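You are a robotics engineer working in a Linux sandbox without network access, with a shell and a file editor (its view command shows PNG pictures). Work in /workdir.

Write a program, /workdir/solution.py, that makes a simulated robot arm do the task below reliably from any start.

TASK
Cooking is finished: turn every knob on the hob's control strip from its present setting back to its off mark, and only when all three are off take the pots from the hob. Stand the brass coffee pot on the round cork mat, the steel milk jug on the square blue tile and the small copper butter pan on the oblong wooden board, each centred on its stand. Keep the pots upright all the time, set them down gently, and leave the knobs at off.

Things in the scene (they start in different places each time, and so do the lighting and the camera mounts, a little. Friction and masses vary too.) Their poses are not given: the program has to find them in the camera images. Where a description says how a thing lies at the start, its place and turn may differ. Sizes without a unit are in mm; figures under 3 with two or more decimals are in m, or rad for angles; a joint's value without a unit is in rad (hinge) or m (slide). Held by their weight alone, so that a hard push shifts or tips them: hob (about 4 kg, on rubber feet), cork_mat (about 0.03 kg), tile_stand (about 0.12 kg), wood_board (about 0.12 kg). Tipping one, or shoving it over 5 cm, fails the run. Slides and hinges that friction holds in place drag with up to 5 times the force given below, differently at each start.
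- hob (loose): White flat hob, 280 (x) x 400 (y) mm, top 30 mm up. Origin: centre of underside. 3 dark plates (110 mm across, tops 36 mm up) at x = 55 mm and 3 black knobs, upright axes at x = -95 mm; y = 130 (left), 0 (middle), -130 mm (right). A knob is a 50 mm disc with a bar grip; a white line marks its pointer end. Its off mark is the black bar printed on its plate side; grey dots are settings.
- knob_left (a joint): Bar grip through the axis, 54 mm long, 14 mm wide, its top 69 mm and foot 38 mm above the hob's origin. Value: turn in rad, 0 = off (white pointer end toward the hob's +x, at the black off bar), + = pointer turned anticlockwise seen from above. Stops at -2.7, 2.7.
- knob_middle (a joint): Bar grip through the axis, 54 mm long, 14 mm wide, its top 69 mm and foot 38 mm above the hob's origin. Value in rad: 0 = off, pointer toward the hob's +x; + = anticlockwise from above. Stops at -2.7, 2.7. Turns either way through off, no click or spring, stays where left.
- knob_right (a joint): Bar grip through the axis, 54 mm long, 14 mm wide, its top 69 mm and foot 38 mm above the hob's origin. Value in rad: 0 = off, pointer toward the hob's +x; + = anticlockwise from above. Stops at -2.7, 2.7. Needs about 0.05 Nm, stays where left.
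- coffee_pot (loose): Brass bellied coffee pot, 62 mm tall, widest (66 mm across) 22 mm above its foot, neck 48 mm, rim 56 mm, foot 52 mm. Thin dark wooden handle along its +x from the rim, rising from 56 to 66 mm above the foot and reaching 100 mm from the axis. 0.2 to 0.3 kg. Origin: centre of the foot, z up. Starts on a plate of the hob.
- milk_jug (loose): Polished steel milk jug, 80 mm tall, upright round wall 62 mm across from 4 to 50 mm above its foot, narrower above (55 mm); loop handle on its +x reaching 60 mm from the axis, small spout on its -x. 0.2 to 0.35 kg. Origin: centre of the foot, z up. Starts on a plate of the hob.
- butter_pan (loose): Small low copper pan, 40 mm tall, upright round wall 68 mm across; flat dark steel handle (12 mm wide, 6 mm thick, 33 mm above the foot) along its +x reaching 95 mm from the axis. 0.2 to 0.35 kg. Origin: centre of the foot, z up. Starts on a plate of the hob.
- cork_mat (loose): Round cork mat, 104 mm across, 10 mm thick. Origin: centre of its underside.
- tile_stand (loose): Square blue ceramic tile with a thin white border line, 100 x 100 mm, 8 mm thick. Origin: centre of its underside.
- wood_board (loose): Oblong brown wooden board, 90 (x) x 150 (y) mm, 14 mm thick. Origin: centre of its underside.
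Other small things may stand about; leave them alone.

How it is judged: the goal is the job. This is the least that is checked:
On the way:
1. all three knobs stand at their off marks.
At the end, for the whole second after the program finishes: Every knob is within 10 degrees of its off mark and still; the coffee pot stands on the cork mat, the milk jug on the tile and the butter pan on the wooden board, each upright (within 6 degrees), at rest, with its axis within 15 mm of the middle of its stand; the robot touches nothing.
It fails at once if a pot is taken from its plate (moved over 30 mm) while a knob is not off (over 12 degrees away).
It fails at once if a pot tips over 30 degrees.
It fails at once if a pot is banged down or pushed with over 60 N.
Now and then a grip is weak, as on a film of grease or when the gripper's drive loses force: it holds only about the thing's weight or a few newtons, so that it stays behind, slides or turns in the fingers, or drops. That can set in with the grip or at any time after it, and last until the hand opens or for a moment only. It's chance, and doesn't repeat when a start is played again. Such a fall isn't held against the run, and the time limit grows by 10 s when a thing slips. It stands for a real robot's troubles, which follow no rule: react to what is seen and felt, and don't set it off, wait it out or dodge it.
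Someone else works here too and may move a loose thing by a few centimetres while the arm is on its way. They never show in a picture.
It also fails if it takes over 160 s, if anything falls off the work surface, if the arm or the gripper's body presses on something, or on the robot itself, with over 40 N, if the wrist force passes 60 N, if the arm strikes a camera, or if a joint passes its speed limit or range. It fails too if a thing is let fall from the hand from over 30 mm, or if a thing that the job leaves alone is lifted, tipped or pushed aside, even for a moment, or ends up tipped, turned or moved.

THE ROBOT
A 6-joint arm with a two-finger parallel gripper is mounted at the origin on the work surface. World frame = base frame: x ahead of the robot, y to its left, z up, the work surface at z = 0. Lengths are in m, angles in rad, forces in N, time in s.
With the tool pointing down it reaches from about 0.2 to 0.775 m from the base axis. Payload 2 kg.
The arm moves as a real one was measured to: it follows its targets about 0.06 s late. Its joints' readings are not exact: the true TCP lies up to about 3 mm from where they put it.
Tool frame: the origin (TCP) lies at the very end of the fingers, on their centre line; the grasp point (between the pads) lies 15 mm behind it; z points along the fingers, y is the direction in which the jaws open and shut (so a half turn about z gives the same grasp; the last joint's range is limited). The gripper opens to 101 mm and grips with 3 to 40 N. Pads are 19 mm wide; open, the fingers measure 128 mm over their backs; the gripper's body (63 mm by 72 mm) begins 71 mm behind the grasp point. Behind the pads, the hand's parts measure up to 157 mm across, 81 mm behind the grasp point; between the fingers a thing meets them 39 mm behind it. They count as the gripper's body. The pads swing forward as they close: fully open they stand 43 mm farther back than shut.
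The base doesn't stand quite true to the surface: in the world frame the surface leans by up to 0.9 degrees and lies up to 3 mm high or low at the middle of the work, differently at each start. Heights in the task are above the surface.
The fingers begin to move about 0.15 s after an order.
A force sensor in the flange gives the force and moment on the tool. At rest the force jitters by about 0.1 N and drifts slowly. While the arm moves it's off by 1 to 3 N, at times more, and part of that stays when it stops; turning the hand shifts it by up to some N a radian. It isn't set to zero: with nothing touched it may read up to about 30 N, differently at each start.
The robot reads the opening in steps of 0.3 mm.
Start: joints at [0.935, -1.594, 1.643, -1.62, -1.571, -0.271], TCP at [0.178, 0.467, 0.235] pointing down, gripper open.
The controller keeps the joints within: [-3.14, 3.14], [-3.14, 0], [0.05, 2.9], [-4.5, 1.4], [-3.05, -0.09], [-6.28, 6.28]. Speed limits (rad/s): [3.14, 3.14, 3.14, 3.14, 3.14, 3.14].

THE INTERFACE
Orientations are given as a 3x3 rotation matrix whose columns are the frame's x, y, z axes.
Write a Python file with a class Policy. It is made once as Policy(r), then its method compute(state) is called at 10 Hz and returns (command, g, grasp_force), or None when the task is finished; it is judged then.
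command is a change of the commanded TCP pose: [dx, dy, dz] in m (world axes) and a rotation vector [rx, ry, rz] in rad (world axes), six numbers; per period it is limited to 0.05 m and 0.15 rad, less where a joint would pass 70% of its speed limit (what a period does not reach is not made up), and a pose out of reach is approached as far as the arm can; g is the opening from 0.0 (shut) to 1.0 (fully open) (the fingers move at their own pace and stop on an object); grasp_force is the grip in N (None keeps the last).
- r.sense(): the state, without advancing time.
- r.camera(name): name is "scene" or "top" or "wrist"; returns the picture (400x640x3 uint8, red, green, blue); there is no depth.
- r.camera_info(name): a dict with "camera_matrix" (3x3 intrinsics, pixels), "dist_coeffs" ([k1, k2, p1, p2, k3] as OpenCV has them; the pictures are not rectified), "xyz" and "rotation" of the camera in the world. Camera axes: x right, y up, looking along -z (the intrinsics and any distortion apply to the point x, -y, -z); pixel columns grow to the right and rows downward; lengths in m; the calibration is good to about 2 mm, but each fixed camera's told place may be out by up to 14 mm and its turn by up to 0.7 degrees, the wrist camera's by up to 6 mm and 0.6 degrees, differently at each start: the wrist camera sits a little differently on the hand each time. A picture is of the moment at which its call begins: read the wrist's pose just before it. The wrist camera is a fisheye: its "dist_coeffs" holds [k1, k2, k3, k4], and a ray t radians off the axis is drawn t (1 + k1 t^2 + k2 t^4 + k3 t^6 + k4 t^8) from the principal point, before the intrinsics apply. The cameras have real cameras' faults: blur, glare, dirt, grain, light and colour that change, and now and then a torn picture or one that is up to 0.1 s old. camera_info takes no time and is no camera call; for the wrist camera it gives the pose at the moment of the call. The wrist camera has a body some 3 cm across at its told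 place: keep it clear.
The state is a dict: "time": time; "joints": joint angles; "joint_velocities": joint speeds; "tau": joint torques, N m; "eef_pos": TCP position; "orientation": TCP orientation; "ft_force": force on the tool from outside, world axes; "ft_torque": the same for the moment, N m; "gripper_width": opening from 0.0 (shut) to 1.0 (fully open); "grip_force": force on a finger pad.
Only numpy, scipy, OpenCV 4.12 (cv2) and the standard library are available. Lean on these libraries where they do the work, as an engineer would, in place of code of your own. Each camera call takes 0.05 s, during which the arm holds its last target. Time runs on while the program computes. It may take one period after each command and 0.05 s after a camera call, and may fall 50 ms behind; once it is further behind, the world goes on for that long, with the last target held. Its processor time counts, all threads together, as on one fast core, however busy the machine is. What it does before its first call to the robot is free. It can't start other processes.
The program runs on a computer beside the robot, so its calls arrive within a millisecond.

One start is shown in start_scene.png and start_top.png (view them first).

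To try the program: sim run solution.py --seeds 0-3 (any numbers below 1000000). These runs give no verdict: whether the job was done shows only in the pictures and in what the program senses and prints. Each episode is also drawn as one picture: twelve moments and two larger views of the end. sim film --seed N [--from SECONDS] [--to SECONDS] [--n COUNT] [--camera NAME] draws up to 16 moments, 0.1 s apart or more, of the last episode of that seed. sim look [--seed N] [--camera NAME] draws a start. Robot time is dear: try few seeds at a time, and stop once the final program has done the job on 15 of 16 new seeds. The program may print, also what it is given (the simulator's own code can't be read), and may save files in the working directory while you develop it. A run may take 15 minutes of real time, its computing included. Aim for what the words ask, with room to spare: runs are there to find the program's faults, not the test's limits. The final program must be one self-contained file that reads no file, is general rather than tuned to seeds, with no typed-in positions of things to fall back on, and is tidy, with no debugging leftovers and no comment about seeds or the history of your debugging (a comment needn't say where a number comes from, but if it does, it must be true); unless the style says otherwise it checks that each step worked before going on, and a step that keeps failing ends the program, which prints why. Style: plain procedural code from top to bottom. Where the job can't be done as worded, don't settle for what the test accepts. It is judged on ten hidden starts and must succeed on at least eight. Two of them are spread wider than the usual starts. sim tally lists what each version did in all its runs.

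View /workdir/start_scene.png

View /workdir/start_top.png

```bash
cd /workdir; ls -la; sim --help; sim run --help; sim look --help; sim film --help; nproc; python3 -c "import cv2,scipy,numpy;print(cv2.__version__,scipy.__version__,numpy.__version__)"; pip list 2>/dev/null
```

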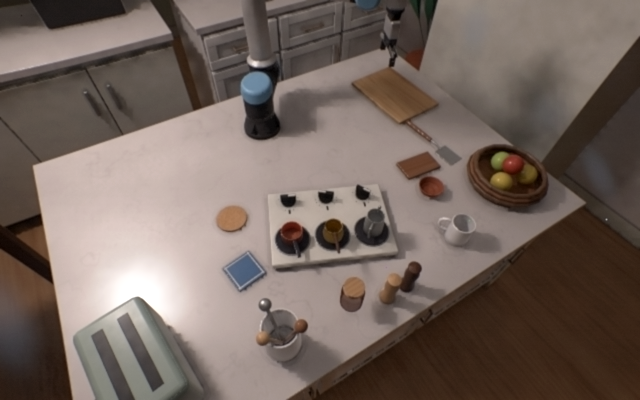

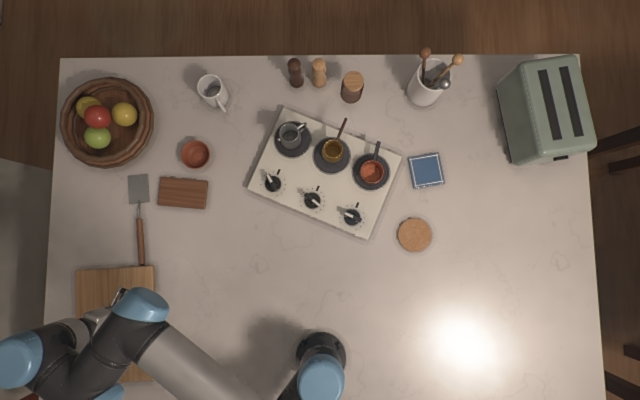

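```text
total 536
drwxr-xr-x  3 agent agent   4096 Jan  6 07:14 .
drwxr-xr-x 23 root  root    4096 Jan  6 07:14 ..
drwxr-xr-x  2 agent agent   4096 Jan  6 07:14 pics
-rw-r--r--  1 agent agent 292800 Jan  1  1970 start_scene.png
-rw-r--r--  1 agent agent 239623 Jan  1  1970 start_top.png
usage: sim [-h] {run,look,film,tally} ...

positional arguments:
  {run,look,film,tally}

options:
  -h, --help            show this help message and exit
usage: sim run [-h] [--seeds SEEDS] [--film] program

positional arguments:
  program

options:
  -h, --help     show this help message and exit
  --seeds SEEDS
  --film
usage: sim look [-h] [--seed SEED] [--camera CAMERA]

options:
  -h, --help       show this help message and exit
  --seed SEED
  --camera CAMERA
usage: sim film [-h] [--seed SEED] [--from START] [--to STOP] [--n N]
                [--camera CAMERA]

options:
  -h, --help       show this help message and exit
  --seed SEED
  --from START
  --to STOP
  --n N
  --camera CAMERA
4
4.12.0 1.16.1 2.3.5
```

```bash
cd /workdir; for s in 1 2 3 4 5 6; do sim look --seed $s --camera top; done; sim look --seed 1 --camera wrist; sim look --seed 1; ls -la pics; sim tally
```

```text
picture: /workdir/pics/look_1.png
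picture: /workdir/pics/look_2.png
picture: /workdir/pics/look_3.png
picture: /workdir/pics/look_4.png
picture: /workdir/pics/look_5.png
picture: /workdir/pics/look_6.png
picture: /workdir/pics/look_7.png
picture: /workdir/pics/look_8.png
total 2332
drwxr-xr-x 2 agent agent   4096 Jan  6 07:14 .
drwxr-xr-x 3 agent agent   4096 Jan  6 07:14 ..
-rw-r--r-- 1 agent agent 253878 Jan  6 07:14 look_1.png
-rw-r--r-- 1 agent agent 361149 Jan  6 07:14 look_2.png
-rw-r--r-- 1 agent agent 266714 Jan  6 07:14 look_3.png
-rw-r--r-- 1 agent agent 241184 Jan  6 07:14 look_4.png
-rw-r--r-- 1 agent agent 242236 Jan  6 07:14 look_5.png
-rw-r--r-- 1 agent agent 366566 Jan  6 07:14 look_6.png
-rw-r--r-- 1 agent agent 347007 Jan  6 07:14 look_7.png
-rw-r--r-- 1 agent agent 285064 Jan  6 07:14 look_8.png
no runs yet
```

```bash
cd /workdir; cat > mont.py <<'E'
import cv2,numpy as np,sys
out=sys.argv[1]; c=int(sys.argv[2]); ims=[cv2.imread(f) for f in sys.argv[3:]]
while len(ims)%c: ims.append(np.zeros_like(ims[0]))
cv2.imwrite(out,np.vstack([np.hstack(ims[i:i+c]) for i in range(0,len(ims),c)]))
E
python3 mont.py m.png 2 pics/look_[1-8].png
```

View /workdir/m.png

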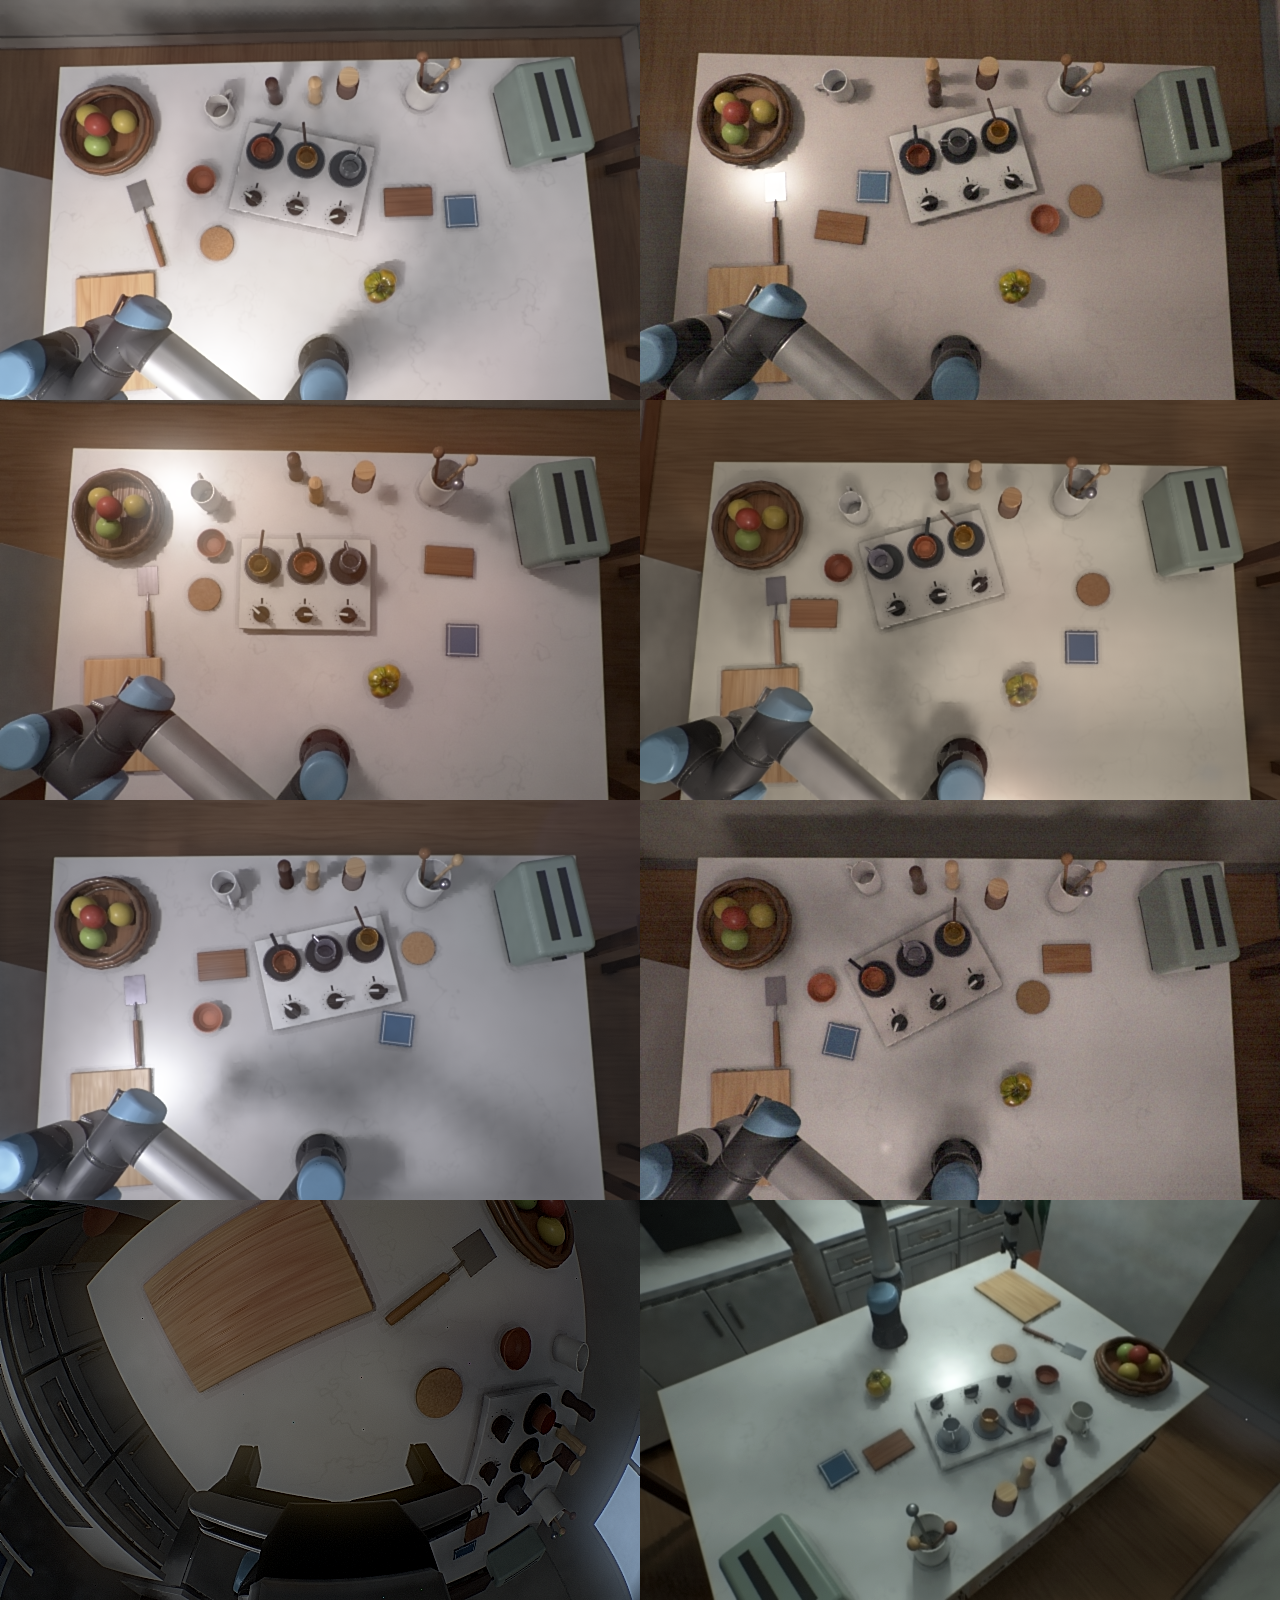

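```bash
cd /workdir; mkdir -p data; cat > probe.py <<'E'
import numpy as np, cv2, pickle, os, time
from scipy.spatial.transform import Rotation as Rot
np.set_printoptions(precision=4,suppress=True)
def down(yaw):
    c,s=np.cos(yaw),np.sin(yaw)
    return np.array([[c,s,0],[s,-c,0],[0,0,-1.]])
class Policy:
    def __init__(s,r):
        s.r=r; s.gen=s.run(); s.log=[]
    def snap(s,names):
        for n in names:
            st=s.r.sense(); i=s.r.camera_info(n); im=s.r.camera(n)
            s.log.append((n,st,i,im))
    def run(s):
        st=s.r.sense(); print(st)
        for n in ('top','scene','wrist'): print(n,s.r.camera_info(n))
        i=s.r.camera_info('wrist'); R=np.array(st['orientation'])
        print(R.T@(np.array(i['xyz'])-st['eef_pos']),R.T@np.array(i['rotation']))
        s.snap(['top','top','scene','wrist'])
        p=np.array(st['eef_pos']); 
        yaw0=np.arctan2(R[1,0],R[0,0]); print('yaw',yaw0)
        for tgt,yaw,g in (([.38,0.0,.25],yaw0-1.2,1),([.38,0.0,.14],yaw0-1.2,.5),([.38,0.0,.14],yaw0-1.2,0)):
            Rt=down(yaw)
            for k in range(60):
                d=tgt-p; w=Rot.from_matrix(Rt@R.T).as_rotvec()
                f=min(1,.025/(np.linalg.norm(d)+1e-9),.1/(np.linalg.norm(w)+1e-9))
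                p=p+d*f; R=Rot.from_rotvec(w*f).as_matrix()@R
                yield np.r_[d*f,w*f],g,20
                if f==1:break
            for k in range(8):
                yield np.zeros(6),g,20
                t=s.r.sense(); print(round(t['time'],2),t['eef_pos']-p,t['gripper_width'],t['ft_force'])
            print(t['joints'])
            s.snap(['wrist','top'])
        pickle.dump(s.log,open('data/p%d.pkl'%len(os.listdir('data')),'wb'))
    def compute(s,state): return next(s.gen,None)
E
sim run probe.py --seeds 1; ls data
```

```text
seed 1: ran (6.9 s)
  peaks (forces smoothed over 0.04 s; joint_speed as a share of its limit): {'wrist_N': 3.32, 'joint_speed': 0.24}
  printed:
    {'time': 0.0, 'joints': array([ 0.9347, -1.5939,  1.6434, -1.6203, -1.5708, -0.2713]), 'joint_velocities': array([-0.0002,  0.0002, -0.001 , -0.0002,  0.0012,  0.0008]), 'tau': array([ -0.3178, -20.9059, -22.5175,  -2.4295,   0.008 ,   0.0197]), 'eef_pos': array([0.1784, 0.4671, 0.235 ]), 'orientation': array([[ 0.3568,  0.9342,  0.    ],
           [ 0.9342, -0.3568,  0.    ],
           [ 0.    ,  0.    , -1.    ]]), 'ft_force': array([ 0.4875, -5.0856, -2.0506]), 'ft_torque': array([-0.0395,  0.0276, -0.0531]), 'grip_force': 0.0, 'gripper_width': 1.0007440476190474}
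    top {'camera_matrix': array([[391.81,   0.  , 319.48],
           [  0.  , 391.29, 198.18],
           [  0.  ,   0.  ,   1.  ]]), 'dist_coeffs': array([-0.0513,  0.063 , -0.0003,  0.0013, -0.0217]), 'xyz': array([0.3575, 0.0128, 1.2076]), 'rotation': array([[-0.0199,  0.9944, -0.1037],
           [-0.9998, -0.0205, -0.0051],
           [-0.0072,  0.1036,  0.9946]])}
    scene {'camera_matrix': array([[363.3556,   0.    , 319.5   ],
           [  0.    , 363.3556, 199.5   ],
           [  0.    ,   0.    ,   1.    ]]), 'dist_coeffs': array([-0.05,  0.06,  0.  ,  0.  ,  0.  ]), 'xyz': array([ 1.115 , -0.4442,  1.0303]), 'rotation': array([[ 0.5872, -0.6343,  0.5029],
           [ 0.8095,  0.4585, -0.3668],
           [ 0.0021,  0.6224,  0.7827]])}
    wrist {'camera_matrix': array([[247.14 ,   0.   , 317.42 ],
           [  0.   , 247.244, 201.988],
           [  0.   ,   0.   ,   1.   ]]), 'dist_coeffs': array([-0.0218,  0.0016, -0.0009, -0.0003]), 'xyz': array([0.1999, 0.5661, 0.4086]), 'rotation': array([[ 0.9345,  0.3211,  0.1538],
           [-0.356 ,  0.8441,  0.401 ],
           [-0.0011, -0.4294,  0.9031]])}
    [ 0.1001 -0.0152 -0.1736] [[ 0.0008  0.9031  0.4294]
     [ 1.     -0.0012  0.0006]
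     [ 0.0011  0.4294 -0.9031]]
    yaw 1.2059999999990298
    2.4 [ 0.0001 -0.0003 -0.0001] 1.0007440476190474 [-4.0774 -4.2981 -2.2701]
    2.5 [ 0.     -0.0001 -0.    ] 1.0007440476190474 [-4.2454 -3.9801 -2.5263]
    2.6 [ 0. -0. -0.] 1.0007440476190474 [-4.3248 -4.0706 -2.791 ]
    2.7 [ 0. -0.  0.] 1.0007440476190474 [-4.428  -3.8936 -2.5198]
    2.8 [ 0. -0. -0.] 1.0007440476190474 [-4.3487 -3.9754 -2.6165]
    2.9 [ 0. -0.  0.] 1.0007440476190474 [-4.3532 -3.9952 -2.7622]
    3.0 [ 0. -0.  0.] 1.0007440476190474 [-4.5904 -3.9284 -2.444 ]
    3.1 [ 0. -0.  0.] 1.0007440476190474 [-4.5375 -3.8795 -2.4507]
    [-0.3604 -1.8965  1.851  -1.5253 -1.5708 -0.3664]
    3.8 [-0.0003  0.0001 -0.0003] 0.5017063492063492 [-4.0578 -3.8749 -2.9529]
    3.9 [-0.      0.     -0.0001] 0.49903769841269835 [-4.6702 -3.952  -2.24  ]
    4.0 [-0. -0. -0.] 0.49903769841269835 [-4.4216 -3.8999 -2.2497]
    4.1 [ 0.  0. -0.] 0.49903769841269835 [-4.615  -4.0086 -2.4854]
    4.2 [ 0.  0. -0.] 0.49903769841269835 [-4.4939 -4.055  -2.3198]
    4.3 [ 0. -0.  0.] 0.49903769841269835 [-4.6975 -3.9348 -2.2813]
    4.4 [0. 0. 0.] 0.49903769841269835 [-4.5105 -4.0999 -2.2837]
    4.5 [ 0. -0. -0.] 0.49903769841269835 [-4.4169 -3.8857 -2.0593]
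    [-0.3604 -1.8681  2.1152 -1.8178 -1.5708 -0.3664]
    4.8 [ 0. -0. -0.] 0.45100198412698406 [-4.3614 -3.7772 -2.4348]
    4.9 [ 0.  0. -0.] 0.32290674603174596 [-4.5867 -4.0293 -2.2412]
    5.0 [ 0.  0. -0.] 0.19748015873015873 [-4.6028 -4.1562 -2.3239]
    5.1 [ 0. -0.  0.] 0.07205357142857143 [-4.5576 -3.7965 -2.5771]
    5.2 [ 0. -0.  0.] 0.0 [-4.5301 -3.9318 -2.3286]
    5.3 [ 0. -0.  0.] -0.0 [-4.4752 -4.0642 -2.2606]
    5.4 [ 0. -0.  0.] -0.0 [-4.5663 -4.1101 -2.166 ]
    5.5 [ 0. -0.  0.] -0.0 [-4.5018 -4.1072 -2.1897]
    [-0.3604 -1.8681  2.1152 -1.8178 -1.5708 -0.3664]
seed 1 drawn, picture: /workdir/pics/film_1_1.png
1 run
p0.pkl
```

```bash
cd /workdir; python3 -c "
import pickle,cv2,numpy as np
L=pickle.load(open('data/p0.pkl','rb'))
ims=[l[3][...,::-1] for l in L]
cv2.imwrite('m.png',np.vstack([cv2.resize(ims[4],None,fx=2,fy=2,interpolation=cv2.INTER_CUBIC),np.hstack([ims[6],ims[8]]),np.hstack([ims[5],ims[7]])]))
"
```

View /workdir/m.png

View /workdir/pics/film_1_1.png

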